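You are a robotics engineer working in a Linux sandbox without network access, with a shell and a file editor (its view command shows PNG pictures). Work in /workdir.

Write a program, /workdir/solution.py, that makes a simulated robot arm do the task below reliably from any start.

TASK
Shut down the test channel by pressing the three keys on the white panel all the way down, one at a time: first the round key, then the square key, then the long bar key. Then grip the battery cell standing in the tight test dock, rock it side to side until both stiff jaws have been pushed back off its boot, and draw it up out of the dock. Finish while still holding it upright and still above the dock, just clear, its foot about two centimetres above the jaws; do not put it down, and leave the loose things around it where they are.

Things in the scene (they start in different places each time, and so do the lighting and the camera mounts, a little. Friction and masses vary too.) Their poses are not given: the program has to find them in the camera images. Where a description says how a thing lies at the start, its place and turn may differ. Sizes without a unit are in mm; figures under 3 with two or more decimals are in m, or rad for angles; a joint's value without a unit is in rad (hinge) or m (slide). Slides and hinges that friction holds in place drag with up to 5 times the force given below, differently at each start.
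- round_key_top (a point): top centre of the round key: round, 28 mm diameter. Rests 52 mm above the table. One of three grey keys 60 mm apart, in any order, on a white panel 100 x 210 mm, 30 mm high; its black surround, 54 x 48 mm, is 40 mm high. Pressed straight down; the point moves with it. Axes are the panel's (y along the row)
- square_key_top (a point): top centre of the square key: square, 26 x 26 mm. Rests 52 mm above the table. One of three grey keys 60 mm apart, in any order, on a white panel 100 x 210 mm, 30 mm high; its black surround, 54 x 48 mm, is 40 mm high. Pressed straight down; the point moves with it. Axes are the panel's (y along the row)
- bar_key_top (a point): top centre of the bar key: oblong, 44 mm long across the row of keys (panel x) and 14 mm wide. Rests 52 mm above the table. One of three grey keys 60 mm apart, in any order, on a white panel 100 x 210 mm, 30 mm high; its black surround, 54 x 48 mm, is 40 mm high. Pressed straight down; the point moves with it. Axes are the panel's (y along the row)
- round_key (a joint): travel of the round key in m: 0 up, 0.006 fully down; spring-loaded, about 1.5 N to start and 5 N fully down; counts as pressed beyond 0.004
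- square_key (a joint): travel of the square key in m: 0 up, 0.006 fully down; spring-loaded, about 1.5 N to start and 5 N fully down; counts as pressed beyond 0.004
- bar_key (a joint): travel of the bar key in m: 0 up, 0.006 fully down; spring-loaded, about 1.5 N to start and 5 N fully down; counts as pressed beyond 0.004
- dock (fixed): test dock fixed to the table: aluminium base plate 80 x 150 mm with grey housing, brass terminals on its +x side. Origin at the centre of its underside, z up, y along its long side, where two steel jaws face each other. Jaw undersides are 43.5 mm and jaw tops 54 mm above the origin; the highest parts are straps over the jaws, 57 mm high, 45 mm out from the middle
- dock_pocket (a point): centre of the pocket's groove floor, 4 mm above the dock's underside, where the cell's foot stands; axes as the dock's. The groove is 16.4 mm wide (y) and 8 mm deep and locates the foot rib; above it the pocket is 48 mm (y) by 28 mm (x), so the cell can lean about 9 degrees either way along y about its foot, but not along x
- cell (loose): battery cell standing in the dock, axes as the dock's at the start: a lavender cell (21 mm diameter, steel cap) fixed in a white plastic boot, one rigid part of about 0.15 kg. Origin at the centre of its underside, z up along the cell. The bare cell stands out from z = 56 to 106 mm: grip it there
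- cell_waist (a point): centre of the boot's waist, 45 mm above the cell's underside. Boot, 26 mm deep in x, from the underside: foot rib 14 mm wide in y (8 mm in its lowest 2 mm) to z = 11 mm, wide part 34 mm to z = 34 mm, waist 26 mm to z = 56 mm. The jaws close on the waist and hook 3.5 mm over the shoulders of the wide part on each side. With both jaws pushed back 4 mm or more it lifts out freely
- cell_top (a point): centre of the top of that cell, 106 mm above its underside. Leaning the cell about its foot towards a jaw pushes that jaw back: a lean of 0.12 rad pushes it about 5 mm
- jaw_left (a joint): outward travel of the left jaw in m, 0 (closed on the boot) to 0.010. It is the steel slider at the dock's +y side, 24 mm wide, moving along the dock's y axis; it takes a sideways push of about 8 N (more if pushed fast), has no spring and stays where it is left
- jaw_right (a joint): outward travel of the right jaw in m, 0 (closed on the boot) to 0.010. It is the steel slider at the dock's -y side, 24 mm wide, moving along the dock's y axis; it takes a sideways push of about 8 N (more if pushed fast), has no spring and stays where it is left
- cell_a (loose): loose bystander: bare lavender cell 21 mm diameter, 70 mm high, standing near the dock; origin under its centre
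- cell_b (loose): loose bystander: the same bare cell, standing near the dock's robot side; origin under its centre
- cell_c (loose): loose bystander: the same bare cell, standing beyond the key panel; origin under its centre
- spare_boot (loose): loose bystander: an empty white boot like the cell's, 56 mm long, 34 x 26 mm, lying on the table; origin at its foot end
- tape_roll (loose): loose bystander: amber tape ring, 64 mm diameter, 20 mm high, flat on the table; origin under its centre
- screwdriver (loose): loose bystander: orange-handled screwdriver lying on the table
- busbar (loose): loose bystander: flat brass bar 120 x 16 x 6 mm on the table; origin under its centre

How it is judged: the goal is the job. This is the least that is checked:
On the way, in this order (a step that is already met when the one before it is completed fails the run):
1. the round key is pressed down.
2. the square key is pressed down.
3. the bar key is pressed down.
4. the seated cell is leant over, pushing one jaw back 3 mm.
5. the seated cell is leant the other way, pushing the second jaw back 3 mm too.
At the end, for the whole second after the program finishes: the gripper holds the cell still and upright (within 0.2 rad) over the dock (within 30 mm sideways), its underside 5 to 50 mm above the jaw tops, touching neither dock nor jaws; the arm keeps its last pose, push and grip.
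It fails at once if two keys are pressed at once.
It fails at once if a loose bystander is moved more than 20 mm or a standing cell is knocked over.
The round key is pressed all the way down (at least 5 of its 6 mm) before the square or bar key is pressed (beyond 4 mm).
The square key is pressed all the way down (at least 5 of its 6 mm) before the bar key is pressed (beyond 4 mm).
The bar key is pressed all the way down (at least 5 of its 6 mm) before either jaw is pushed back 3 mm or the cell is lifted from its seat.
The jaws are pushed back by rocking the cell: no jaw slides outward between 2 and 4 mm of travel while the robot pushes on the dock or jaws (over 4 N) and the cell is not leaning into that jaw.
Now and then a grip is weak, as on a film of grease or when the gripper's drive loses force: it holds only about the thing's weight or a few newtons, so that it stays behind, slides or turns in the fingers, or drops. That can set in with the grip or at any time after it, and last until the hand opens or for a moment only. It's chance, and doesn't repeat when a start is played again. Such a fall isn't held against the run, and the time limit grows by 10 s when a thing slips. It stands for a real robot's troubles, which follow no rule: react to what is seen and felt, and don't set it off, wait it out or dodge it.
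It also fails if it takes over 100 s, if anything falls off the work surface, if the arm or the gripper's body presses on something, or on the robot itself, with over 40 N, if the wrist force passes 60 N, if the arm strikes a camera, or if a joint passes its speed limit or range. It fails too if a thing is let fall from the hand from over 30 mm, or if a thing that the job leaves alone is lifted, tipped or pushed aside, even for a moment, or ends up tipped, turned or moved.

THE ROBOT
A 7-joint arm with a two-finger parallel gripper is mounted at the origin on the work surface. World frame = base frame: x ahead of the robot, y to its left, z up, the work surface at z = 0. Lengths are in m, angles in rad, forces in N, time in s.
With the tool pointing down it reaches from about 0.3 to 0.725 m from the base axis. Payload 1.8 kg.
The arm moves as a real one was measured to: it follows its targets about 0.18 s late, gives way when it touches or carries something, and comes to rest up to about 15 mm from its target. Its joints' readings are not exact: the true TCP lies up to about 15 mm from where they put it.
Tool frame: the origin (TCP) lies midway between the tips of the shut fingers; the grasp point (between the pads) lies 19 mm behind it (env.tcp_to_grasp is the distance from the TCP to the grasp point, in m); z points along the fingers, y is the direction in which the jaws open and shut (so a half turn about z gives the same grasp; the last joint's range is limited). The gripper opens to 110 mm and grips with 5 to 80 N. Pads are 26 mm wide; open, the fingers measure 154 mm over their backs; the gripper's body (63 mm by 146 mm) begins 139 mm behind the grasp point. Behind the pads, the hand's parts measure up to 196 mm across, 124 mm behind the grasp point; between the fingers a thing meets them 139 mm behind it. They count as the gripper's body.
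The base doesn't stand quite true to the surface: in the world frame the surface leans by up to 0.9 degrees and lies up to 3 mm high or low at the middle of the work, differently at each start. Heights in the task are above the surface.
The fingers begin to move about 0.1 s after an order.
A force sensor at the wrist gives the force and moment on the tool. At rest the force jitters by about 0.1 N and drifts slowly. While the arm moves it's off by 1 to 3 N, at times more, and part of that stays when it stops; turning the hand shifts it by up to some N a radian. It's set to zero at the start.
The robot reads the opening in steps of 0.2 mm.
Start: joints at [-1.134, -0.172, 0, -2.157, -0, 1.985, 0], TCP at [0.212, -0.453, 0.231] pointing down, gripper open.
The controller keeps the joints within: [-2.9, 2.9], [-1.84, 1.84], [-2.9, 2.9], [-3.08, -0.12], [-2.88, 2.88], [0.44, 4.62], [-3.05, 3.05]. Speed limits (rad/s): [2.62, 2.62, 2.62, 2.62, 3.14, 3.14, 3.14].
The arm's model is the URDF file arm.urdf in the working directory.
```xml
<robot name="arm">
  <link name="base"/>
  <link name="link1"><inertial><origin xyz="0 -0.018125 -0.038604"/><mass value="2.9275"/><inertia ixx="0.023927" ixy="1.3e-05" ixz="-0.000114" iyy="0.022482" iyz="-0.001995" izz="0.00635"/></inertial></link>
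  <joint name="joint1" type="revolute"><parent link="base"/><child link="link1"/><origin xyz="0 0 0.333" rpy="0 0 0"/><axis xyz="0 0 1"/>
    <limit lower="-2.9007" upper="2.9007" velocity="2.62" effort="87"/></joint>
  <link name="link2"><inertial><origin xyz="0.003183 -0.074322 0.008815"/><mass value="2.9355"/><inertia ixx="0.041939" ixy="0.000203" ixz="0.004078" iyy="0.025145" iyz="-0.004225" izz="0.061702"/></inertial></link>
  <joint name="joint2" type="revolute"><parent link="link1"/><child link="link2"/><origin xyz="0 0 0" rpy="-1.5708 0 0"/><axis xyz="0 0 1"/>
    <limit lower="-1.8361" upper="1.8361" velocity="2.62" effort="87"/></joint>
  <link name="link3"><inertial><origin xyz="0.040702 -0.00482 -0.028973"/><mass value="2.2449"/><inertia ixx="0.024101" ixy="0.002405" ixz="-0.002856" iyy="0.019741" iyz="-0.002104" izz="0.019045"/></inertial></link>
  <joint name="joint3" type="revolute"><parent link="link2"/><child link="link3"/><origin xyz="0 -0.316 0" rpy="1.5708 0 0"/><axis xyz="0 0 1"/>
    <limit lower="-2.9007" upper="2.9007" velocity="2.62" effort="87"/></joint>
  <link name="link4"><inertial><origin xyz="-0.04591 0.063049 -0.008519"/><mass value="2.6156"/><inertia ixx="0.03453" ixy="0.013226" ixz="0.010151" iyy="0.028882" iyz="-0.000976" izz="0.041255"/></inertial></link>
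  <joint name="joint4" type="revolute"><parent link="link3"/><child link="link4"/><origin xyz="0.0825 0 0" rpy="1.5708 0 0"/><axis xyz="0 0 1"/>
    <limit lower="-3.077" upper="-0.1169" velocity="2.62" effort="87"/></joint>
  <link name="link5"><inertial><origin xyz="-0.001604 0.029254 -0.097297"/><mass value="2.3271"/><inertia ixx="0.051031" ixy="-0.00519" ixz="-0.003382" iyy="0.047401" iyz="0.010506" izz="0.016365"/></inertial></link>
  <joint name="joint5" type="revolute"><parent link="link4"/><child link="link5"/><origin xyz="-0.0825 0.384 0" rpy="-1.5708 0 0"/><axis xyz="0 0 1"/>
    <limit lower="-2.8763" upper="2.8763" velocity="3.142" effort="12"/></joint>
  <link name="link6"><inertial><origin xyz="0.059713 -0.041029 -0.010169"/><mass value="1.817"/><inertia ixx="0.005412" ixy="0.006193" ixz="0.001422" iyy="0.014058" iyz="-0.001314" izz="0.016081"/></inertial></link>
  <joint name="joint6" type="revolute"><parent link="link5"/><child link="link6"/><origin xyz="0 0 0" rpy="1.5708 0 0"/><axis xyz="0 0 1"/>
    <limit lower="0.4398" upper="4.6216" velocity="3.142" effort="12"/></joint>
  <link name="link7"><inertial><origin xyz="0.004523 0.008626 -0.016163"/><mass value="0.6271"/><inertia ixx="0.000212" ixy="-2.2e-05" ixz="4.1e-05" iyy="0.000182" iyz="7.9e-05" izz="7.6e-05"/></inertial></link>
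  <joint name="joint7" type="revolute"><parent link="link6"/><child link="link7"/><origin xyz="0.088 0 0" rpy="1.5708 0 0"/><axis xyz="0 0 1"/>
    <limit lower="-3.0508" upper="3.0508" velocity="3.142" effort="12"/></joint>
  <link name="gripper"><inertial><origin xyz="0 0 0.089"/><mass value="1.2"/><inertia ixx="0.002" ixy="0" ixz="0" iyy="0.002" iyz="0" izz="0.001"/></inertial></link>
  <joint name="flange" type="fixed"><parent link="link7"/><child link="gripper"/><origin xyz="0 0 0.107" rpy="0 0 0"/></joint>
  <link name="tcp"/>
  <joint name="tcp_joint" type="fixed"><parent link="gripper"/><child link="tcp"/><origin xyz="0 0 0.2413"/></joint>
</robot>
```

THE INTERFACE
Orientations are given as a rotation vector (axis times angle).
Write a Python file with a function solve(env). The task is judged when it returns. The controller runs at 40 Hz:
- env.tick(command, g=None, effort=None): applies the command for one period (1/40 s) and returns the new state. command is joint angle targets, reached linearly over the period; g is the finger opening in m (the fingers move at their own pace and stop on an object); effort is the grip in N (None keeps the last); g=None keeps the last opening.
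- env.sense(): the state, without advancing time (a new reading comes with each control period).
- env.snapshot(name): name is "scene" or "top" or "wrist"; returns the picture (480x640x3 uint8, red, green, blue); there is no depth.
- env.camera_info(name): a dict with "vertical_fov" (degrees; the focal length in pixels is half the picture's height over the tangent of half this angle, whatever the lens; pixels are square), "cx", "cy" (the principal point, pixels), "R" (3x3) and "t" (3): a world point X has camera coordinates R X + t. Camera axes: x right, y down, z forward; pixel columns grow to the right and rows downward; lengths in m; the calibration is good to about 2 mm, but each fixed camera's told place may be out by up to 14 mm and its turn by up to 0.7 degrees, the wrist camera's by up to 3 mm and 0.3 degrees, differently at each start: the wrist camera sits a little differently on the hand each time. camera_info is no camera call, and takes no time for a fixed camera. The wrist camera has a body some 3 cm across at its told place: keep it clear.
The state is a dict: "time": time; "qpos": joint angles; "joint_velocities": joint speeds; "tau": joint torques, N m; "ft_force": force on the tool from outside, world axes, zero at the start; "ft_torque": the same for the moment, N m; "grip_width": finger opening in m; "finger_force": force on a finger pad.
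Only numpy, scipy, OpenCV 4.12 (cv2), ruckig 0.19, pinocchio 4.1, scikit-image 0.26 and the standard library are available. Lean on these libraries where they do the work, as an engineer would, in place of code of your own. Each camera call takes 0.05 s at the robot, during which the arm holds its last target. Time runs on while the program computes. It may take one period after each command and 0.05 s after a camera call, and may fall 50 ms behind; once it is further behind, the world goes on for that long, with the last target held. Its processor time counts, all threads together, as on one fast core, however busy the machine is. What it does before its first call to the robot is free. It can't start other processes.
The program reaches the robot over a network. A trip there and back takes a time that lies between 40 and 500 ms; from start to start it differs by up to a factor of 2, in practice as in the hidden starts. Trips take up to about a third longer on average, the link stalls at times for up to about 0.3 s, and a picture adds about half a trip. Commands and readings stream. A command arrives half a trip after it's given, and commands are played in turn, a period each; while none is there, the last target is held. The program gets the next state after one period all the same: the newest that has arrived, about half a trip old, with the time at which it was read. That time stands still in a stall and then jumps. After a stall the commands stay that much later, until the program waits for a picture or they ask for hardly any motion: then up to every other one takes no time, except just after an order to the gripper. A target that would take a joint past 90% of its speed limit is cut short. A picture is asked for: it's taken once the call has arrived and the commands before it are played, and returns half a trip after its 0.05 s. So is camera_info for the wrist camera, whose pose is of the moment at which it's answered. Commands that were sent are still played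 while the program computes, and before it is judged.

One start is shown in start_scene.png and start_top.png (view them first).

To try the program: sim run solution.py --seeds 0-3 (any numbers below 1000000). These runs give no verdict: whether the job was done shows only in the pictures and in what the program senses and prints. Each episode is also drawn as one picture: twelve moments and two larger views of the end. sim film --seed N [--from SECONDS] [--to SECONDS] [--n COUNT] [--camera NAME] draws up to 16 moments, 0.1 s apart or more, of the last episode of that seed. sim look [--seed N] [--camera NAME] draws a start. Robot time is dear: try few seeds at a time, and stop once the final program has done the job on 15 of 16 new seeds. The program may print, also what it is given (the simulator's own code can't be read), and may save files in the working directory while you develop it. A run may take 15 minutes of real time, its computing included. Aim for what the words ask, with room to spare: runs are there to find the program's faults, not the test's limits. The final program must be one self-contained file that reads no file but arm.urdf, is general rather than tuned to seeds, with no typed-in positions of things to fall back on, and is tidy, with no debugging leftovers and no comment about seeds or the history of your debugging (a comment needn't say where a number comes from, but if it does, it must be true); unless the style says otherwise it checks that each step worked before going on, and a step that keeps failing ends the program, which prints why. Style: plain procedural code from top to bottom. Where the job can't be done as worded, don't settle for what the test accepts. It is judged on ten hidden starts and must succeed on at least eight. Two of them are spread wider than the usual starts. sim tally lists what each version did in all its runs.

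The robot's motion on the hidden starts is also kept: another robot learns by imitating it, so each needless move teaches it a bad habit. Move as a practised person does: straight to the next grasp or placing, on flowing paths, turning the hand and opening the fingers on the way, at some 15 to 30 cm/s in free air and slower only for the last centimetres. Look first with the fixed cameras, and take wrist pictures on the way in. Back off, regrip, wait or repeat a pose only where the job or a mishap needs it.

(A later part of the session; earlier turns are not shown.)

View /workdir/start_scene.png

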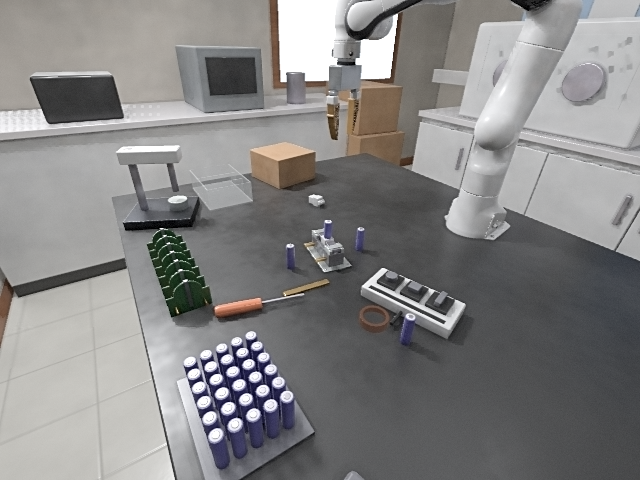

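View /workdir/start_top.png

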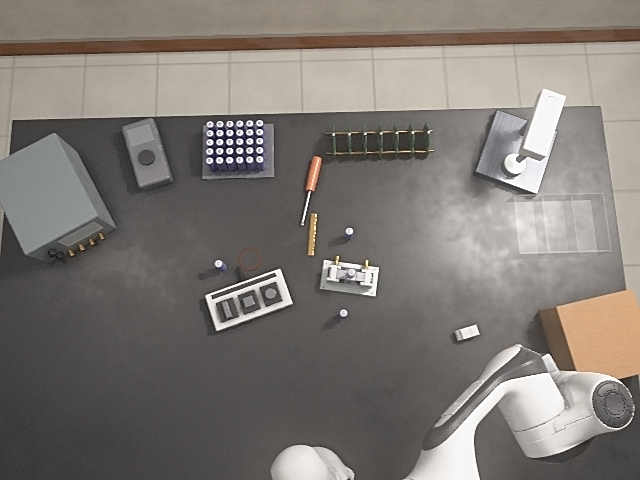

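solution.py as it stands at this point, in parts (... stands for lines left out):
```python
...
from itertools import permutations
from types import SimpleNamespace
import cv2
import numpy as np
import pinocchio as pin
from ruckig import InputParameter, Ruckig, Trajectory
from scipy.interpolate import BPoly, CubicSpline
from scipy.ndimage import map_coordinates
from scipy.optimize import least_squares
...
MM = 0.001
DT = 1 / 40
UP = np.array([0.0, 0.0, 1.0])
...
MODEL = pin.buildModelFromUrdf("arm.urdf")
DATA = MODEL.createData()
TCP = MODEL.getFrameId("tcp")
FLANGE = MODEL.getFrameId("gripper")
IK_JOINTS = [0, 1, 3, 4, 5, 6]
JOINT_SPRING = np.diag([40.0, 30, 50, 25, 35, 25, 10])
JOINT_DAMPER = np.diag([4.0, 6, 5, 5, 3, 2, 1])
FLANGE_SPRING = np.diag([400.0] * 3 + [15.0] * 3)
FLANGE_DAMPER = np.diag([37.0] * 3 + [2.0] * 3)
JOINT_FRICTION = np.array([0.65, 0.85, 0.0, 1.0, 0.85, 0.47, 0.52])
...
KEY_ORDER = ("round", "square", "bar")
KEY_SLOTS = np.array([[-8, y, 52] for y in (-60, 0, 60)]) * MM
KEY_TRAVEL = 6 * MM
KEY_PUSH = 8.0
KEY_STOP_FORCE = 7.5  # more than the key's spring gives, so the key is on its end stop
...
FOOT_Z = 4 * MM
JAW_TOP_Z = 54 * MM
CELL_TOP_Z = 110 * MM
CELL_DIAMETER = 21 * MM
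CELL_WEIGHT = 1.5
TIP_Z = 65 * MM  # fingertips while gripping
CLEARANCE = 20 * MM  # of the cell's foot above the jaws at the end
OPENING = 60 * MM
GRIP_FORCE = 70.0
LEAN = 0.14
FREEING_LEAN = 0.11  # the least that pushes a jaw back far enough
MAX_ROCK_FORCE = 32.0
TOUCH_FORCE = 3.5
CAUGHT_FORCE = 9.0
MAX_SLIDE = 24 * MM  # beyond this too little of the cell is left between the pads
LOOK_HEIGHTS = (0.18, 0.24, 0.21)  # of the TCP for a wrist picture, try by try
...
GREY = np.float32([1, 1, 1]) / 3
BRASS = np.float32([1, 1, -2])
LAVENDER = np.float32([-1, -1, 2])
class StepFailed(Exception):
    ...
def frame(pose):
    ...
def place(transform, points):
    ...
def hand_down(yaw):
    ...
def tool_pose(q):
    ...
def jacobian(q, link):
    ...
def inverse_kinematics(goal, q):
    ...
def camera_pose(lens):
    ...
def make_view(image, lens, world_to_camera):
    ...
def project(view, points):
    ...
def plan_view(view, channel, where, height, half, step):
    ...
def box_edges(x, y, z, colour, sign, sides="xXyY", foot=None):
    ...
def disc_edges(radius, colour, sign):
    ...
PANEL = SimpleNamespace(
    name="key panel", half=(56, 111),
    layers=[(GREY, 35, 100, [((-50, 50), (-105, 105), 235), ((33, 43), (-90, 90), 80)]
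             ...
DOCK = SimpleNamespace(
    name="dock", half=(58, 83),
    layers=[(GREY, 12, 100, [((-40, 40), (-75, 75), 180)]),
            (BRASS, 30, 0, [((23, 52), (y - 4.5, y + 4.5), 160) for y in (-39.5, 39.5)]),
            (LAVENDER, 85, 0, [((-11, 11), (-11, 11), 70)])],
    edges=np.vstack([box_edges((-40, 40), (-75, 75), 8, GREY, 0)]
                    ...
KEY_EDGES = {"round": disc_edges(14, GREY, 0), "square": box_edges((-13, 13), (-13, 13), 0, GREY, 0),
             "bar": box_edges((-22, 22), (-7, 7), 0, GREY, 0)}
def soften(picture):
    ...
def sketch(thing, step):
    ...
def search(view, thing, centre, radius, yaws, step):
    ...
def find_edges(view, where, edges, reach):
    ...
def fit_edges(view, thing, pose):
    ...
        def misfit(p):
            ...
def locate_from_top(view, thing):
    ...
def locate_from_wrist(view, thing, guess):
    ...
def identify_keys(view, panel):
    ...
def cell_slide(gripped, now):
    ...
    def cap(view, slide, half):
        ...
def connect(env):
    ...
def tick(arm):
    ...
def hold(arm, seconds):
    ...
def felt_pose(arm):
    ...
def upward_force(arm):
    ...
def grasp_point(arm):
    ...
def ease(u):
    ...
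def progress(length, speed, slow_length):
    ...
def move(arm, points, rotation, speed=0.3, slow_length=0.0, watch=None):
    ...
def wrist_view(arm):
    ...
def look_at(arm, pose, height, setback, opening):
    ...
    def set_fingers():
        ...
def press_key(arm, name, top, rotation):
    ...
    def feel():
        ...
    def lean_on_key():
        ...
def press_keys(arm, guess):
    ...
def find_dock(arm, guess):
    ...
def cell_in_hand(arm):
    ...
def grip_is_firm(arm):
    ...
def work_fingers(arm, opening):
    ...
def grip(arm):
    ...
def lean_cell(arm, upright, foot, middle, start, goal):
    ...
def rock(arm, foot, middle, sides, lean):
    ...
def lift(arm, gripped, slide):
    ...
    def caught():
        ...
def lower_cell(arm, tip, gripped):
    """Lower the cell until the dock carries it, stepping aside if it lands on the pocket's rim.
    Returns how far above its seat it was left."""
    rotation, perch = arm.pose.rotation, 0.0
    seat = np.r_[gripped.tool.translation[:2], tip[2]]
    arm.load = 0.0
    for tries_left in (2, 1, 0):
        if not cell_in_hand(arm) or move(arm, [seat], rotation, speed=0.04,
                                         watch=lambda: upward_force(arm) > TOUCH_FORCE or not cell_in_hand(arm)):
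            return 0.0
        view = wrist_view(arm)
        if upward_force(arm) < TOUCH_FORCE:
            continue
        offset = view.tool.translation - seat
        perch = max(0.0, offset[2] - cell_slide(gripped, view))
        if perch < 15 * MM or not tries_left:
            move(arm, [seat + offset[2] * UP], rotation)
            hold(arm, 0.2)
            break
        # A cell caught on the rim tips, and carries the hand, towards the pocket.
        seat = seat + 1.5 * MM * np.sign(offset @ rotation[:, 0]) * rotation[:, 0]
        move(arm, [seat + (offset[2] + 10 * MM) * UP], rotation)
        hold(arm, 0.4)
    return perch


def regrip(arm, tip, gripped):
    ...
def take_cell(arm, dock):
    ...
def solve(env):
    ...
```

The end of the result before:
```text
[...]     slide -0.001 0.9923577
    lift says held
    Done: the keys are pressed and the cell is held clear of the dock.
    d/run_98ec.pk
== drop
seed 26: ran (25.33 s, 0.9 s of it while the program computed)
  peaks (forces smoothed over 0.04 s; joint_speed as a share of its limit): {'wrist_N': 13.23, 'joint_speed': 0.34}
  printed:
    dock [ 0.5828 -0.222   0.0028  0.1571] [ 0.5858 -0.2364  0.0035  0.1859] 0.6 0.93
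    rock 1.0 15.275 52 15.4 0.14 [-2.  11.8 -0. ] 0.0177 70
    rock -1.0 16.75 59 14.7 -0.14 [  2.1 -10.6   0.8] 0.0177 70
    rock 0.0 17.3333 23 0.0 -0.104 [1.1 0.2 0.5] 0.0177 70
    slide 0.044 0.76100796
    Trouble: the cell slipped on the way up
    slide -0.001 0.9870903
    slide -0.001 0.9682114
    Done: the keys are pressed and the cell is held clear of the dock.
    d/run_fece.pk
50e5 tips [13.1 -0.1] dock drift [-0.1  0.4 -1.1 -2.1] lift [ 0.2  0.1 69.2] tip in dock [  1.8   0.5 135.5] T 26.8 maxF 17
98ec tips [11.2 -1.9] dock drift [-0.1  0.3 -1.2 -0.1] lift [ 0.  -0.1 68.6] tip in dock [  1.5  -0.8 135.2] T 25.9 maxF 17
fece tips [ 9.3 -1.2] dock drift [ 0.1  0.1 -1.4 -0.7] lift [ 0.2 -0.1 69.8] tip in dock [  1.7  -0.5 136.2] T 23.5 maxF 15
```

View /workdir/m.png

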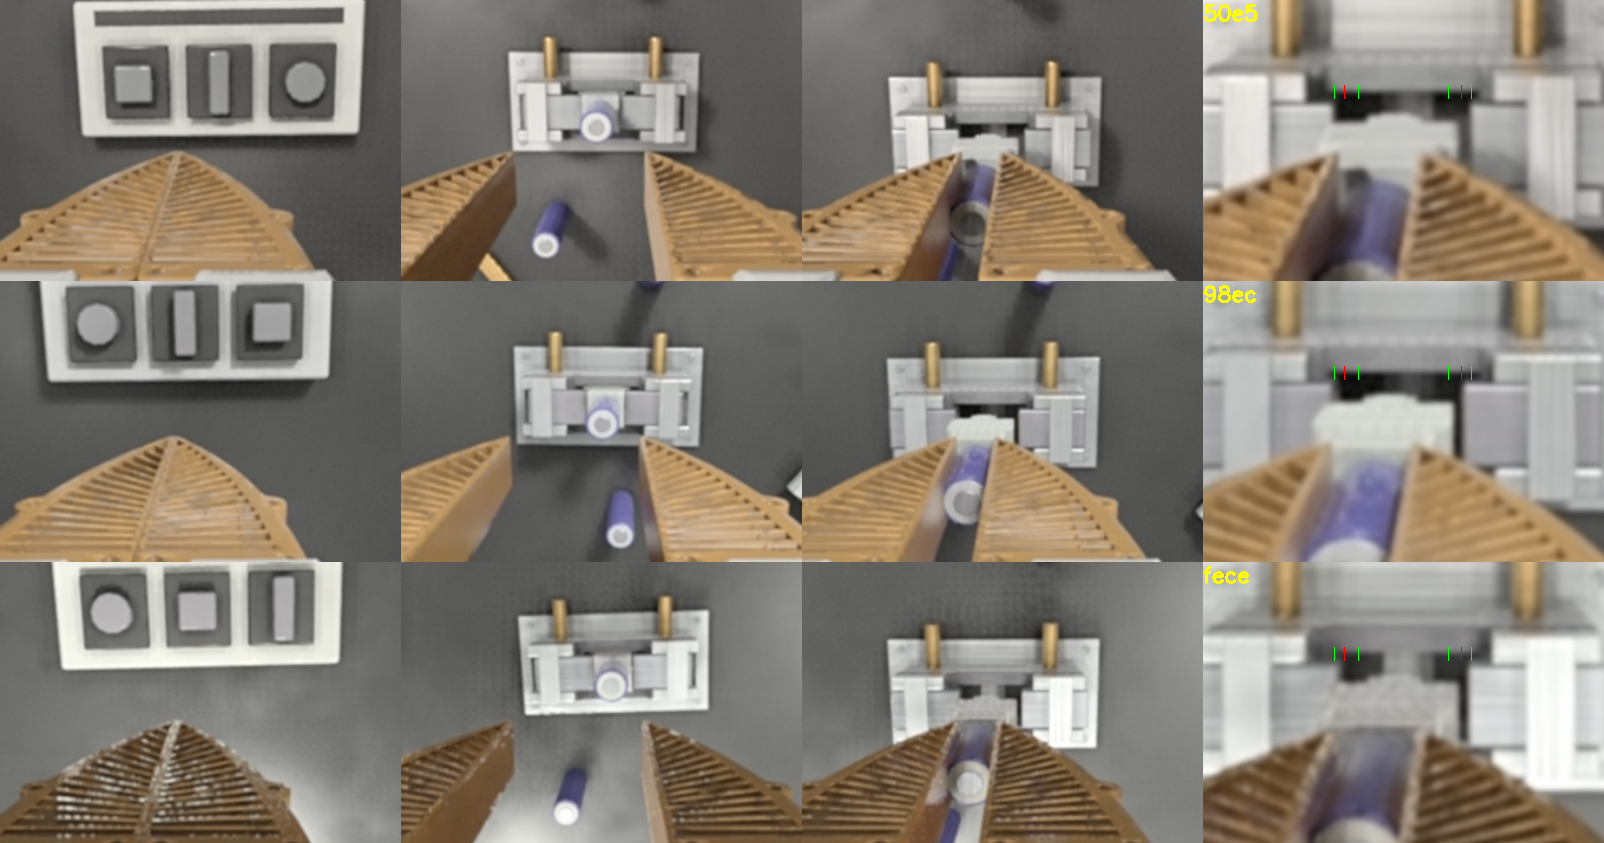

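```bash
cd /workdir; python3 - <<'E'
s=open('solution.py').read()
s=s.replace('''        if upward_force(arm) < TOUCH_FORCE:
            continue''','''        if upward_force(arm) < TOUCH_FORCE:
            perch = 0.0
            continue''')
open('solution_dev.txt','w').write(s)
open('solution.py','w').write(''.join(l for l in s.splitlines(True) if '#DEV' not in l))
E
cat solution.py; awk 'length>120' solution.py
```

```text
"""Press the round, square and bar keys, rock the cell free of the dock's jaws and lift it clear.

A pose of a thing on the table is (x, y, z, yaw). Poses taken from wrist pictures are in the frame
that the joint readings give, so the readings' errors cancel when the hand goes there.
"""
from itertools import permutations
from types import SimpleNamespace

import cv2
import numpy as np
import pinocchio as pin
from ruckig import InputParameter, Ruckig, Trajectory
from scipy.interpolate import BPoly, CubicSpline
from scipy.ndimage import map_coordinates
from scipy.optimize import least_squares

cv2.setNumThreads(1)
MM = 0.001
DT = 1 / 40
UP = np.array([0.0, 0.0, 1.0])

# The arm behaves as springs and dampers in the joints and at the flange, with dry friction.
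MODEL = pin.buildModelFromUrdf("arm.urdf")
DATA = MODEL.createData()
TCP = MODEL.getFrameId("tcp")
FLANGE = MODEL.getFrameId("gripper")
IK_JOINTS = [0, 1, 3, 4, 5, 6]
JOINT_SPRING = np.diag([40.0, 30, 50, 25, 35, 25, 10])
JOINT_DAMPER = np.diag([4.0, 6, 5, 5, 3, 2, 1])
FLANGE_SPRING = np.diag([400.0] * 3 + [15.0] * 3)
FLANGE_DAMPER = np.diag([37.0] * 3 + [2.0] * 3)
JOINT_FRICTION = np.array([0.65, 0.85, 0.0, 1.0, 0.85, 0.47, 0.52])

# Key panel, in its own frame.
KEY_ORDER = ("round", "square", "bar")
KEY_SLOTS = np.array([[-8, y, 52] for y in (-60, 0, 60)]) * MM
KEY_TRAVEL = 6 * MM
KEY_PUSH = 8.0
KEY_STOP_FORCE = 7.5  # more than the key's spring gives, so the key is on its end stop

# Dock and cell, in the dock's frame.
FOOT_Z = 4 * MM
JAW_TOP_Z = 54 * MM
CELL_TOP_Z = 110 * MM
CELL_DIAMETER = 21 * MM
CELL_WEIGHT = 1.5
TIP_Z = 65 * MM  # fingertips while gripping
CLEARANCE = 20 * MM  # of the cell's foot above the jaws at the end
OPENING = 60 * MM
GRIP_FORCE = 70.0
LEAN = 0.14
FREEING_LEAN = 0.11  # the least that pushes a jaw back far enough
MAX_ROCK_FORCE = 32.0
TOUCH_FORCE = 3.5
CAUGHT_FORCE = 9.0
MAX_SLIDE = 24 * MM  # beyond this too little of the cell is left between the pads

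LOOK_HEIGHTS = (0.18, 0.24, 0.21)  # of the TCP for a wrist picture, try by try

# Mixes of red, green and blue that bring out each material.
GREY = np.float32([1, 1, 1]) / 3
BRASS = np.float32([1, 1, -2])
LAVENDER = np.float32([-1, -1, 2])


class StepFailed(Exception):
    """A step did not work; the message says why."""


# ---------------------------------------------------------------- geometry

def frame(pose):
    return pin.SE3(pin.exp3(pose[3] * UP), np.array(pose[:3], float))


def place(transform, points):
    return points @ transform.rotation.T + transform.translation


def hand_down(yaw):
    """Tool rotation pointing down, fingers closing along the y axis of a thing with this yaw."""
    yaw = (yaw + np.pi / 2) % np.pi - np.pi / 2
    return pin.exp3(yaw * UP) @ np.diag([1.0, -1.0, -1.0])


def tool_pose(q):
    pin.framesForwardKinematics(MODEL, DATA, q)
    return DATA.oMf[TCP].copy()


def jacobian(q, link):
    return pin.computeFrameJacobian(MODEL, DATA, q, link, pin.LOCAL_WORLD_ALIGNED)


def inverse_kinematics(goal, q):
    q = q.copy()
    for _ in range(20):
        now = tool_pose(q)
        error = np.r_[goal.translation - now.translation, pin.log3(goal.rotation @ now.rotation.T)]
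        if np.abs(error).max() < 1e-7:
            return q
        q[IK_JOINTS] += np.linalg.solve(jacobian(q, TCP)[:, IK_JOINTS], error)
    raise StepFailed(f"{goal.translation.round(3)} is out of reach")


# ---------------------------------------------------------------- vision

def camera_pose(lens):
    return pin.SE3(np.array(lens["R"]), np.array(lens["t"]))


def make_view(image, lens, world_to_camera):
    """A smoothed picture with its projection matrix and the camera's place."""
    focal = image.shape[0] / 2 / np.tan(np.radians(lens["vertical_fov"]) / 2)
    intrinsics = np.array([[focal, 0, lens["cx"]], [0, focal, lens["cy"]], [0, 0, 1]])
    return SimpleNamespace(image=cv2.GaussianBlur(image.astype(np.float32), (0, 0), 0.7),
                           matrix=intrinsics @ world_to_camera.homogeneous[:3],
                           eye=world_to_camera.inverse().translation)


def project(view, points):
    pixels = points @ view.matrix[:, :3].T + view.matrix[:, 3]
    return pixels[..., :2] / pixels[..., 2:]


def plan_view(view, channel, where, height, half, step):
    """The plane z = height of the frame `where`, resampled: columns along its x, rows along its y."""
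    grid = np.array([[step, 0, -half[0] * step], [0, step, -half[1] * step], [0, 0, height], [0, 0, 1]])
    return cv2.warpPerspective(channel, view.matrix @ where.homogeneous @ grid, (2 * half[0] + 1, 2 * half[1] + 1),
                               flags=cv2.INTER_LINEAR | cv2.WARP_INVERSE_MAP, borderMode=cv2.BORDER_REPLICATE)


def box_edges(x, y, z, colour, sign, sides="xXyY", foot=None):
    """Rows (point, foot height, outward normal, colour mix, sign) along a box's top edges, given in mm.

    sign is +1 if the box has more of the colour than its background, -1 if less, 0 if it may be either.
    With `foot`, a side that faces the camera is outlined at that height instead.
    """
    xs, ys = np.arange(x[0] + 2.5, x[1] - 2, 3), np.arange(y[0] + 2.5, y[1] - 2, 3)
    lines = {"x": [(x[0], v, -1, 0) for v in ys], "X": [(x[1], v, 1, 0) for v in ys],
             "y": [(v, y[0], 0, -1) for v in xs], "Y": [(v, y[1], 0, 1) for v in xs]}
    return np.array([[a * MM, b * MM, z * MM, (foot or z) * MM, nx, ny, 0, *colour, sign]
                     for side in sides for a, b, nx, ny in lines[side]])


def disc_edges(radius, colour, sign):
    return np.array([[radius * MM * np.cos(a), radius * MM * np.sin(a), 0, 0, np.cos(a), np.sin(a), 0, *colour, sign]
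                     for a in np.linspace(0, 2 * np.pi, 32, endpoint=False)])


# A thing's sketch is one layer per colour: (colour mix, height, background, boxes (x, y, value)), in mm.
PANEL = SimpleNamespace(
    name="key panel", half=(56, 111),
    layers=[(GREY, 35, 100, [((-50, 50), (-105, 105), 235), ((33, 43), (-90, 90), 80)]
             + [((-35, 19), (y - 24, y + 24), 80) for y in (-60, 0, 60)]
             + [((-20, 4), (y - 11, y + 11), 140) for y in (-60, 0, 60)])],
    edges=np.vstack([box_edges((-50, 50), (-105, 105), 30, GREY, 1), box_edges((33, 43), (-90, 90), 30, GREY, -1)]
                    + [box_edges((-35, 19), (y - 24, y + 24), 40, GREY, -1, foot=30) for y in (-60, 0, 60)]))
DOCK = SimpleNamespace(
    name="dock", half=(58, 83),
    layers=[(GREY, 12, 100, [((-40, 40), (-75, 75), 180)]),
            (BRASS, 30, 0, [((23, 52), (y - 4.5, y + 4.5), 160) for y in (-39.5, 39.5)]),
            (LAVENDER, 85, 0, [((-11, 11), (-11, 11), 70)])],
    edges=np.vstack([box_edges((-40, 40), (-75, 75), 8, GREY, 0)]
                    + [box_edges((28, 52), (y - 4.5, y + 4.5), 30, BRASS / 2, 1, "XyY") for y in (-39.5, 39.5)]
                    + [box_edges((-12, 12), y, 54, GREY, 1, "xX") for y in ((-27, -15), (15, 27))]
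                    + [box_edges((-12, 12), (37.5, 52.5), 57, GREY, 1, "y"),
                       box_edges((-12, 12), (-52.5, -37.5), 57, GREY, 1, "Y")]))
KEY_EDGES = {"round": disc_edges(14, GREY, 0), "square": box_edges((-13, 13), (-13, 13), 0, GREY, 0),
             "bar": box_edges((-22, 22), (-7, 7), 0, GREY, 0)}


def soften(picture):
    return cv2.GaussianBlur(picture, (0, 0), 0.8)


def sketch(thing, step):
    """The thing from above at `step` metres a pixel: a picture for each layer, and their half size."""
    half = np.round(np.array(thing.half) * MM / step).astype(int)
    x, y = np.meshgrid(*[np.arange(-h, h + 1) * step / MM for h in half])
    layers = []
    for _, _, background, boxes in thing.layers:
        layer = np.full(x.shape, background, np.float32)
        for xs, ys, value in boxes:
            inside = np.minimum.reduce([x - xs[0], xs[1] - x, y - ys[0], ys[1] - y])
            layer += np.clip(0.5 + inside * MM / step, 0, 1) * (value - layer)
        layers.append(soften(layer))
    return layers, half


def search(view, thing, centre, radius, yaws, step):
    """Pose, within `radius` of `centre`, at which the picture is most like the thing's sketch."""
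    templates, half = sketch(thing, step)
    reach = round(radius / step)
    channels = [(cv2.transform(view.image, colour[None]), z * MM) for colour, z, _, _ in thing.layers]
    best_score, best_pose = -1.0, None
    for yaw in yaws:
        where = frame([*centre, yaw])
        plans = [soften(plan_view(view, channel, where, z, half + reach, step)) for channel, z in channels]
        likeness = [cv2.matchTemplate(plan, template, cv2.TM_CCOEFF_NORMED)
                    for plan, template in zip(plans, templates)]
        _, score, _, peak = cv2.minMaxLoc(np.mean(likeness, axis=0))
        if score > best_score:
            best_score, best_pose = score, np.r_[where.act(np.r_[np.array(peak) - reach, 0] * step), yaw]
    if best_score < 0.3:
        raise StepFailed(f"cannot see the {thing.name}")
    return best_pose


def find_edges(view, where, edges, reach):
    """Look `reach` pixels to each side of every model edge point for the strongest edge in the picture.

    Returns the model points, the image normals, the pixels found and their contrast.
    """
    points, normals = edges[:, :3].copy(), edges[:, 4:7]
    facing = np.sum((where.actInv(view.eye) - points) * normals, axis=1) > 0
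    points[facing, 2] = edges[facing, 3]
    pixels = project(view, place(where, points))
    along = project(view, place(where, points + MM * np.cross(normals, UP))) - pixels
    across = along[:, ::-1] * [1, -1] / np.linalg.norm(along, axis=1, keepdims=True)
    offsets = np.arange(-reach - 1, reach + 1.1, 0.25)
    rays = (pixels[:, None] + offsets[:, None] * across[:, None]).astype(np.float32)
    samples = cv2.remap(view.image, rays, None, cv2.INTER_CUBIC)
    profile = np.einsum("nkc,nc->nk", samples, edges[:, 7:10])
    drop = profile[:, :-8] - profile[:, 8:]
    contrast = np.where(edges[:, 10:] == 0, np.abs(drop), drop * edges[:, 10:])
    found = pixels + offsets[4:-4][contrast.argmax(axis=1), None] * across
    return points, across, found, contrast.max(axis=1)


def fit_edges(view, thing, pose):
    """Refine the pose so that the thing's edges lie on those in a wrist picture."""
    for reach in (6, 4, 2):
        points, across, found, contrast = find_edges(view, frame(pose), thing.edges, reach)
        weight = np.clip(contrast / 25, 0, 1)

        def misfit(p):
            return np.sum((project(view, place(frame(p), points)) - found) * across, axis=1)

        pose = least_squares(lambda p: weight * misfit(p), pose, loss="cauchy", f_scale=reach / 4,
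                             x_scale=[1, 1, 4, 10], xtol=1e-5).x
    agreeing = np.mean((np.abs(misfit(pose)) < 1.2) & (contrast > 8))
    if agreeing < 0.5:
        raise StepFailed(f"the {thing.name} does not match its model in the wrist picture")
    return pose


def locate_from_top(view, thing):
    middle_of_reach = np.array([0.5, 0.0, 0.0])
    pose = search(view, thing, middle_of_reach, 0.42, np.radians(np.arange(-90, 90, 9)), 6 * MM)
    either_way_round = np.radians(np.r_[-9:10:3, 171:190:3])
    return search(view, thing, pose[:3], 0.025, pose[3] + either_way_round, 3 * MM)


def locate_from_wrist(view, thing, guess):
    pose = search(view, thing, guess[:3], 0.06, guess[3] + np.radians(np.arange(-6, 7, 3)), 2.5 * MM)
    return fit_edges(view, thing, pose)


def identify_keys(view, panel):
    """World positions of the key tops, in the order in which they are to be pressed."""
    tops = place(frame(panel), KEY_SLOTS)
    likeness = np.array([[np.sqrt(find_edges(view, frame([*top, panel[3]]), KEY_EDGES[name], 0.5)[3]).mean()
                          for top in tops] for name in KEY_ORDER])
    ranked = sorted((likeness[range(3), slots].sum(), slots) for slots in permutations(range(3)))
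    if ranked[-1][0] < 1.03 * ranked[-2][0]:
        raise StepFailed("cannot tell the keys apart")
    return tops[list(ranked[-1][1])]


def cell_slide(gripped, now):
    """How far the cell's cap has slid down the fingers between two wrist views; inf if it is not found."""
    def cap(view, slide, half):
        plan = plan_view(view, view.image, view.tool, TIP_Z - CELL_TOP_Z + slide, half, 0.5 * MM)
        return plan @ np.c_[GREY, LAVENDER]

    template = cap(gripped, 0.0, (26, 20))
    slides = np.r_[-14:26:0.5, 26:46] * MM
    scores = [cv2.matchTemplate(cap(now, slide, (26, 24)), template, cv2.TM_CCOEFF_NORMED).max() for slide in slides]
    return slides[np.argmax(scores)] if max(scores) > 0.5 else np.inf


# ---------------------------------------------------------------- motion

def connect(env):
    """The arm's running state: planned pose and joints, push, load, grip order and latest readings."""
    lens = env.camera_info("wrist")
    state = env.sense()
    q = np.array(state["qpos"])
    pose = tool_pose(q)
    return SimpleNamespace(env=env, state=state, q=q, speed=np.zeros(7), drag=np.zeros(7), pose=pose,
                           push=np.zeros(3), load=0.0, unloaded=0.0, opening=0.0, effort=30.0,
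                           lens=lens, mount=camera_pose(lens) * pose)


def tick(arm):
    """Send arm.pose for one period, with the target shifted so that the arm's springs supply the
    damping, inertia and friction torques of the motion and, at the grasp point, the push and the load."""
    q = inverse_kinematics(arm.pose, arm.q)
    speed = (q - arm.q) / DT
    arm.drag = np.clip(arm.drag + (q - arm.q) / 0.004, -1, 1)
    at_flange = jacobian(q, FLANGE)
    force = arm.push + arm.load * UP
    lever = -arm.env.tcp_to_grasp * arm.pose.rotation[:, 2]
    torque = ((JOINT_DAMPER + at_flange.T @ FLANGE_DAMPER @ at_flange) @ speed
              + pin.crba(MODEL, DATA, q) @ (speed - arm.speed) / DT + JOINT_FRICTION * arm.drag
              + jacobian(q, TCP).T @ np.r_[force, np.cross(lever, force)])
    target = q + np.linalg.solve(JOINT_SPRING + at_flange.T @ FLANGE_SPRING @ at_flange, torque)
    arm.q, arm.speed = q, speed
    arm.state = arm.env.tick(target, arm.opening, arm.effort)


def hold(arm, seconds):
    for _ in range(round(seconds / DT)):
        tick(arm)


def felt_pose(arm):
    return tool_pose(np.array(arm.state["qpos"]))


def upward_force(arm):
    """Upward force on the tool, less what the sensor read when it last hung free and still."""
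    return arm.state["ft_force"][2] - arm.unloaded


def grasp_point(arm):
    return felt_pose(arm).act(-arm.env.tcp_to_grasp * UP)


def ease(u):
    u = np.clip(u, 0, 1)
    return u ** 3 * (10 - 15 * u + 6 * u ** 2)


def progress(length, speed, slow_length):
    """Distance covered at each period of a jerk-limited move whose last `slow_length` is slow."""
    legs = [(length, speed, 0.0)]
    if 0 < slow_length < length - 10 * MM:
        legs = [(length - slow_length, speed, 0.05), (length, 0.05, 0.0)]
    plan, distances, start = InputParameter(1), [], DT
    plan.current_position, plan.max_acceleration, plan.max_jerk = [0.0], [0.7], [4.0]
    for end, top_speed, end_speed in legs:
        plan.target_position, plan.target_velocity, plan.max_velocity = [end], [end_speed], [top_speed]
        leg = Trajectory(1)
        Ruckig(1).calculate(plan, leg)
        times = np.arange(start, leg.duration, DT)
        distances += [leg.at_time(t)[0][0] for t in times]
        start += len(times) * DT - leg.duration
        plan.current_position, plan.current_velocity = [end], [end_speed]
    return np.array(distances + [length])


def move(arm, points, rotation, speed=0.3, slow_length=0.0, watch=None):
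    """Follow the Bezier curve from the present pose over `points`, turning to `rotation` and letting go
    of any push on the way. `watch` is called every period; if it returns true the arm brakes and stops.
    Returns whether the move was completed."""
    curve = BPoly(np.array([arm.pose.translation, *points])[:, None], [0, 1])(np.linspace(0, 1, 100))
    lengths = np.r_[0, np.cumsum(np.linalg.norm(np.diff(curve, axis=0), axis=1) + 1e-9)]
    path = CubicSpline(lengths, curve)
    distances = np.r_[0, progress(lengths[-1], speed, slow_length)]
    last = len(distances) - 1
    start, push = arm.pose.rotation.copy(), arm.push
    turn = pin.log3(rotation @ start.T)
    step, rate, braking = 0.0, 1.0, False
    while step < last and rate > 0:
        step += rate
        arm.pose = pin.SE3(pin.exp3(turn * ease(step / last)) @ start,
                           path(np.interp(step, np.arange(last + 1), distances)))
        arm.push = push * (1 - ease(step / min(8, last)))
        braking = (watch is not None and bool(watch())) or braking
        rate -= 0.25 * braking
        tick(arm)
    return not braking


def wrist_view(arm):
    hold(arm, 0.1)
    image = arm.env.snapshot("wrist")
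    arm.state = arm.env.sense()
    tool = felt_pose(arm)
    view = make_view(image, arm.lens, arm.mount * tool.inverse())
    view.tool = tool
    return view


def look_at(arm, pose, height, setback, opening):
    """Go to where the wrist camera sees a thing past the fingertips, rising first if need be and
    setting the fingers once they are clear, and take a picture."""
    rotation = hand_down(pose[3])
    goal = pose[:3] + height * UP - setback * rotation[:, 0]
    here = arm.pose.translation

    def set_fingers():
        if arm.pose.translation[2] > pose[2] + CELL_TOP_Z:
            arm.opening = opening

    move(arm, [np.r_[here[:2], max(here[2], goal[2])], goal], rotation, watch=set_fingers)
    view = wrist_view(arm)
    arm.unloaded = arm.state["ft_force"][2]
    return view


# ---------------------------------------------------------------- the keys

def press_key(arm, name, top, rotation):
    """Come down on the key and press until its end stop is felt.
    Returns how much higher than expected the stop was."""
    bottom = top - KEY_TRAVEL * UP
    over = bottom + 45 * MM * UP
    here = arm.pose.translation
    way = [here + 45 * MM * UP, over] if here[2] < over[2] else [over + 25 * MM * UP, over]
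    heights, forces = [], []

    def feel():
        heights.append(felt_pose(arm).translation[2] - bottom[2])
        forces.append(upward_force(arm))

    def lean_on_key():
        feel()
        if np.linalg.norm(arm.pose.translation - bottom) < KEY_TRAVEL:
            arm.push = -KEY_PUSH * ease((top - arm.pose.translation)[2] / KEY_TRAVEL) * UP

    move(arm, way + [bottom], rotation, speed=0.2, slow_length=12 * MM, watch=lean_on_key)
    for i in range(80):
        arm.push = -(KEY_PUSH + 5 * i * DT) * UP
        tick(arm)
        feel()
        if forces[-1] > KEY_STOP_FORCE and heights[-1] < 2 * KEY_TRAVEL:
            break
    else:
        raise StepFailed(f"the {name} key's end stop was not felt")
    first_touch = next((h for h, f in zip(heights[::-1], forces[::-1]) if f < 2.5), np.inf)
    give = first_touch - heights[-1]
    if heights[-1] < -4.5 * MM and give < 2.5 * MM:
        raise StepFailed(f"the fingers landed beside the {name} key")
    return heights[-1]


def press_keys(arm, guess):
    """Press the keys in order, looking again if one is missed. Returns the panel's pose and the
    correction to heights seen by the wrist camera that touching the keys gave."""
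    stops = []
    for height in LOOK_HEIGHTS:
        view = look_at(arm, guess, height, 45 * MM, 0.0)
        try:
            panel = locate_from_wrist(view, PANEL, guess)
            tops = identify_keys(view, panel)
            for key in range(len(stops), len(KEY_ORDER)):
                stops.append(press_key(arm, KEY_ORDER[key], tops[key], hand_down(panel[3])))
            return panel, np.clip(np.mean(stops), -4 * MM, 4 * MM)
        except StepFailed as reason:
            print("Trouble:", reason)
    raise StepFailed("the keys could not be pressed")


# ---------------------------------------------------------------- the cell

def find_dock(arm, guess):
    for height in LOOK_HEIGHTS:
        view = look_at(arm, guess, height, 15 * MM, OPENING)
        try:
            return locate_from_wrist(view, DOCK, guess)
        except StepFailed as reason:
            print("Trouble:", reason)
    raise StepFailed("the dock could not be found with the wrist camera")


def cell_in_hand(arm):
    return 0.5 * CELL_DIAMETER < arm.state["grip_width"] < 1.5 * CELL_DIAMETER


def grip_is_firm(arm):
    return (0.5 * CELL_DIAMETER < arm.state["grip_width"] < CELL_DIAMETER
            and arm.state["finger_force"] > 0.5 * GRIP_FORCE)


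def work_fingers(arm, opening):
    """Open or close the fingers and wait until they are read to be off the cell or on it."""
    arm.opening, arm.effort = opening, GRIP_FORCE
    for _ in range(round(2.0 / DT)):
        tick(arm)
        if (arm.state["grip_width"] > 1.5 * CELL_DIAMETER) == (opening > 0):
            return
    raise StepFailed("the fingers do not move as ordered")


def grip(arm):
    """Close the fingers. Returns a view of the cell as it sits in them."""
    work_fingers(arm, 0.0)
    return wrist_view(arm)


def lean_cell(arm, upright, foot, middle, start, goal):
    """Swing the hand about the cell's foot from one lean to another, pushing as hard as the jaw on
    that side needs. `middle` is the felt grasp point of the upright cell. Returns the lean felt."""
    sideways = upright.rotation[:, 1]
    side, push, force = np.sign(goal), arm.push, 0.0
    periods = 14 + round(65 * abs(goal - start))
    for i in range(1, 180):
        angle = start + (goal - start) * ease(i / periods)
        turn = pin.exp3(angle * np.cross(UP, sideways))
        arm.pose = pin.SE3(turn @ upright.rotation, foot + turn @ (upright.translation - foot))
        felt = (grasp_point(arm) - middle) @ sideways / (middle - foot)[2]
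        short = side * (goal - felt)
        if side * angle > abs(goal) / 3:
            force = min(force + DT * np.clip(9 + 200 * short, 0, 18), MAX_ROCK_FORCE)
        arm.push = push * (1 - ease(i / 14)) + side * force * sideways
        tick(arm)
        if i >= periods and (short <= 0 or not grip_is_firm(arm)):
            break
    return felt


def rock(arm, foot, middle, sides, lean):
    """Lean the cell to each of `sides` and stand it upright again. Returns the sides still to be done."""
    upright, angle = arm.pose, 0.0
    while sides:
        felt = lean_cell(arm, upright, foot, middle, angle, sides[0] * lean)
        angle = sides[0] * lean
        if sides[0] * felt < FREEING_LEAN or not grip_is_firm(arm):
            break
        sides = sides[1:]
    lean_cell(arm, upright, foot, middle, angle, 0.0)
    return sides


def lift(arm, gripped, slide):
    """Draw the cell up, making up for how far it has slid since the view `gripped` of it seated.
    Returns "held", "caught" (by the jaws) or "slipped"."""
    def caught():
        return upward_force(arm) < -CAUGHT_FORCE

    arm.load = CELL_WEIGHT
    for first_look in (True, False):
        goal = gripped.tool.translation + (JAW_TOP_Z + CLEARANCE - FOOT_Z + slide) * UP
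        if not move(arm, [goal], arm.pose.rotation, speed=0.1, watch=lambda: caught() or not cell_in_hand(arm)):
            return "caught" if cell_in_hand(arm) else "slipped"
        before, slide = slide, cell_slide(gripped, wrist_view(arm))
        if caught():
            return "caught"
        if not cell_in_hand(arm) or slide > MAX_SLIDE:
            return "slipped"
        # A grip that feels weak is trusted only if a second look shows the cell staying put.
        if abs(slide - before) < 1.2 * MM and (grip_is_firm(arm) or not first_look):
            return "held"
    return "slipped"


def lower_cell(arm, tip, gripped):
    """Lower the cell until the dock carries it, stepping aside if it lands on the pocket's rim.
    Returns how far above its seat it was left."""
    rotation, perch = arm.pose.rotation, 0.0
    seat = np.r_[gripped.tool.translation[:2], tip[2]]
    arm.load = 0.0
    for tries_left in (2, 1, 0):
        if not cell_in_hand(arm) or move(arm, [seat], rotation, speed=0.04,
                                         watch=lambda: upward_force(arm) > TOUCH_FORCE or not cell_in_hand(arm)):
            return 0.0
        view = wrist_view(arm)
        if upward_force(arm) < TOUCH_FORCE:
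            perch = 0.0
            continue
        offset = view.tool.translation - seat
        perch = max(0.0, offset[2] - cell_slide(gripped, view))
        if perch < 15 * MM or not tries_left:
            move(arm, [seat + offset[2] * UP], rotation)
            hold(arm, 0.2)
            break
        # A cell caught on the rim tips, and carries the hand, towards the pocket.
        seat = seat + 1.5 * MM * np.sign(offset @ rotation[:, 0]) * rotation[:, 0]
        move(arm, [seat + (offset[2] + 10 * MM) * UP], rotation)
        hold(arm, 0.4)
    return perch


def regrip(arm, tip, gripped):
    """Let the dock carry the cell, open the hand and take a fresh grip. `tip` is the TCP position for
    gripping the seated cell. Returns the view of the new grip."""
    perch = lower_cell(arm, tip, gripped)
    lost = not cell_in_hand(arm)
    work_fingers(arm, OPENING + 20 * MM if lost else 2 * CELL_DIAMETER)
    if not move(arm, [tip + perch * UP], arm.pose.rotation, speed=0.1,
                watch=lambda: upward_force(arm) > 1.5 * TOUCH_FORCE):
        move(arm, [arm.pose.translation + 50 * MM * UP], arm.pose.rotation)
        raise StepFailed("something is in the way of the open fingers")
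    view = grip(arm)
    if lost and not cell_in_hand(arm):
        raise StepFailed("the cell is not standing in the dock")
    return view


def take_cell(arm, dock):
    """Grip the cell, rock both jaws back and lift it clear, gripping or rocking again as needed."""
    rotation, foot, tip = hand_down(dock[3]), dock[:3] + FOOT_Z * UP, dock[:3] + TIP_Z * UP
    move(arm, [tip + 70 * MM * UP, tip + 50 * MM * UP, tip], rotation, speed=0.2, slow_length=10 * MM)
    gripped = grip(arm)
    if not cell_in_hand(arm):
        gripped = regrip(arm, tip, gripped)
    middle = grasp_point(arm)
    sides, lean, slide, outcome = [1, -1], LEAN, 0.0, None
    for _ in range(6):
        if outcome == "slipped" or not grip_is_firm(arm):
            slide = cell_slide(gripped, regrip(arm, tip, gripped))
            outcome = "slipped" if slide > MAX_SLIDE or not grip_is_firm(arm) else None
        if outcome == "slipped":
            print("Trouble: the fresh grip is poor")
            continue
        if sides:
            sides = rock(arm, foot, middle, sides, lean)
        if sides:
            print("Trouble: the cell did not push a jaw back")
            continue
        outcome = lift(arm, gripped, slide)
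        if outcome == "held":
            return
        print(f"Trouble: the cell {outcome} on the way up")
        if outcome == "caught":
            arm.load = 0.0
            move(arm, [tip], rotation, speed=0.1)
            sides, lean = [1, -1], LEAN + 0.015
    raise StepFailed("the cell could not be drawn out of the dock")


def solve(env):
    arm = connect(env)
    lens = env.camera_info("top")
    overview = make_view(env.snapshot("top"), lens, camera_pose(lens))
    try:
        panel_guess, dock_guess = locate_from_top(overview, PANEL), locate_from_top(overview, DOCK)
        panel, height_correction = press_keys(arm, panel_guess)
        # The top camera is out by much the same at the dock as it was at the panel.
        dock_guess[:3] += panel[:3] - panel_guess[:3]
        dock = find_dock(arm, dock_guess)
        dock[2] += height_correction
        take_cell(arm, dock)
        print("Done: the keys are pressed and the cell is held clear of the dock.")
    except StepFailed as reason:
        print("Stopped:", reason)
```

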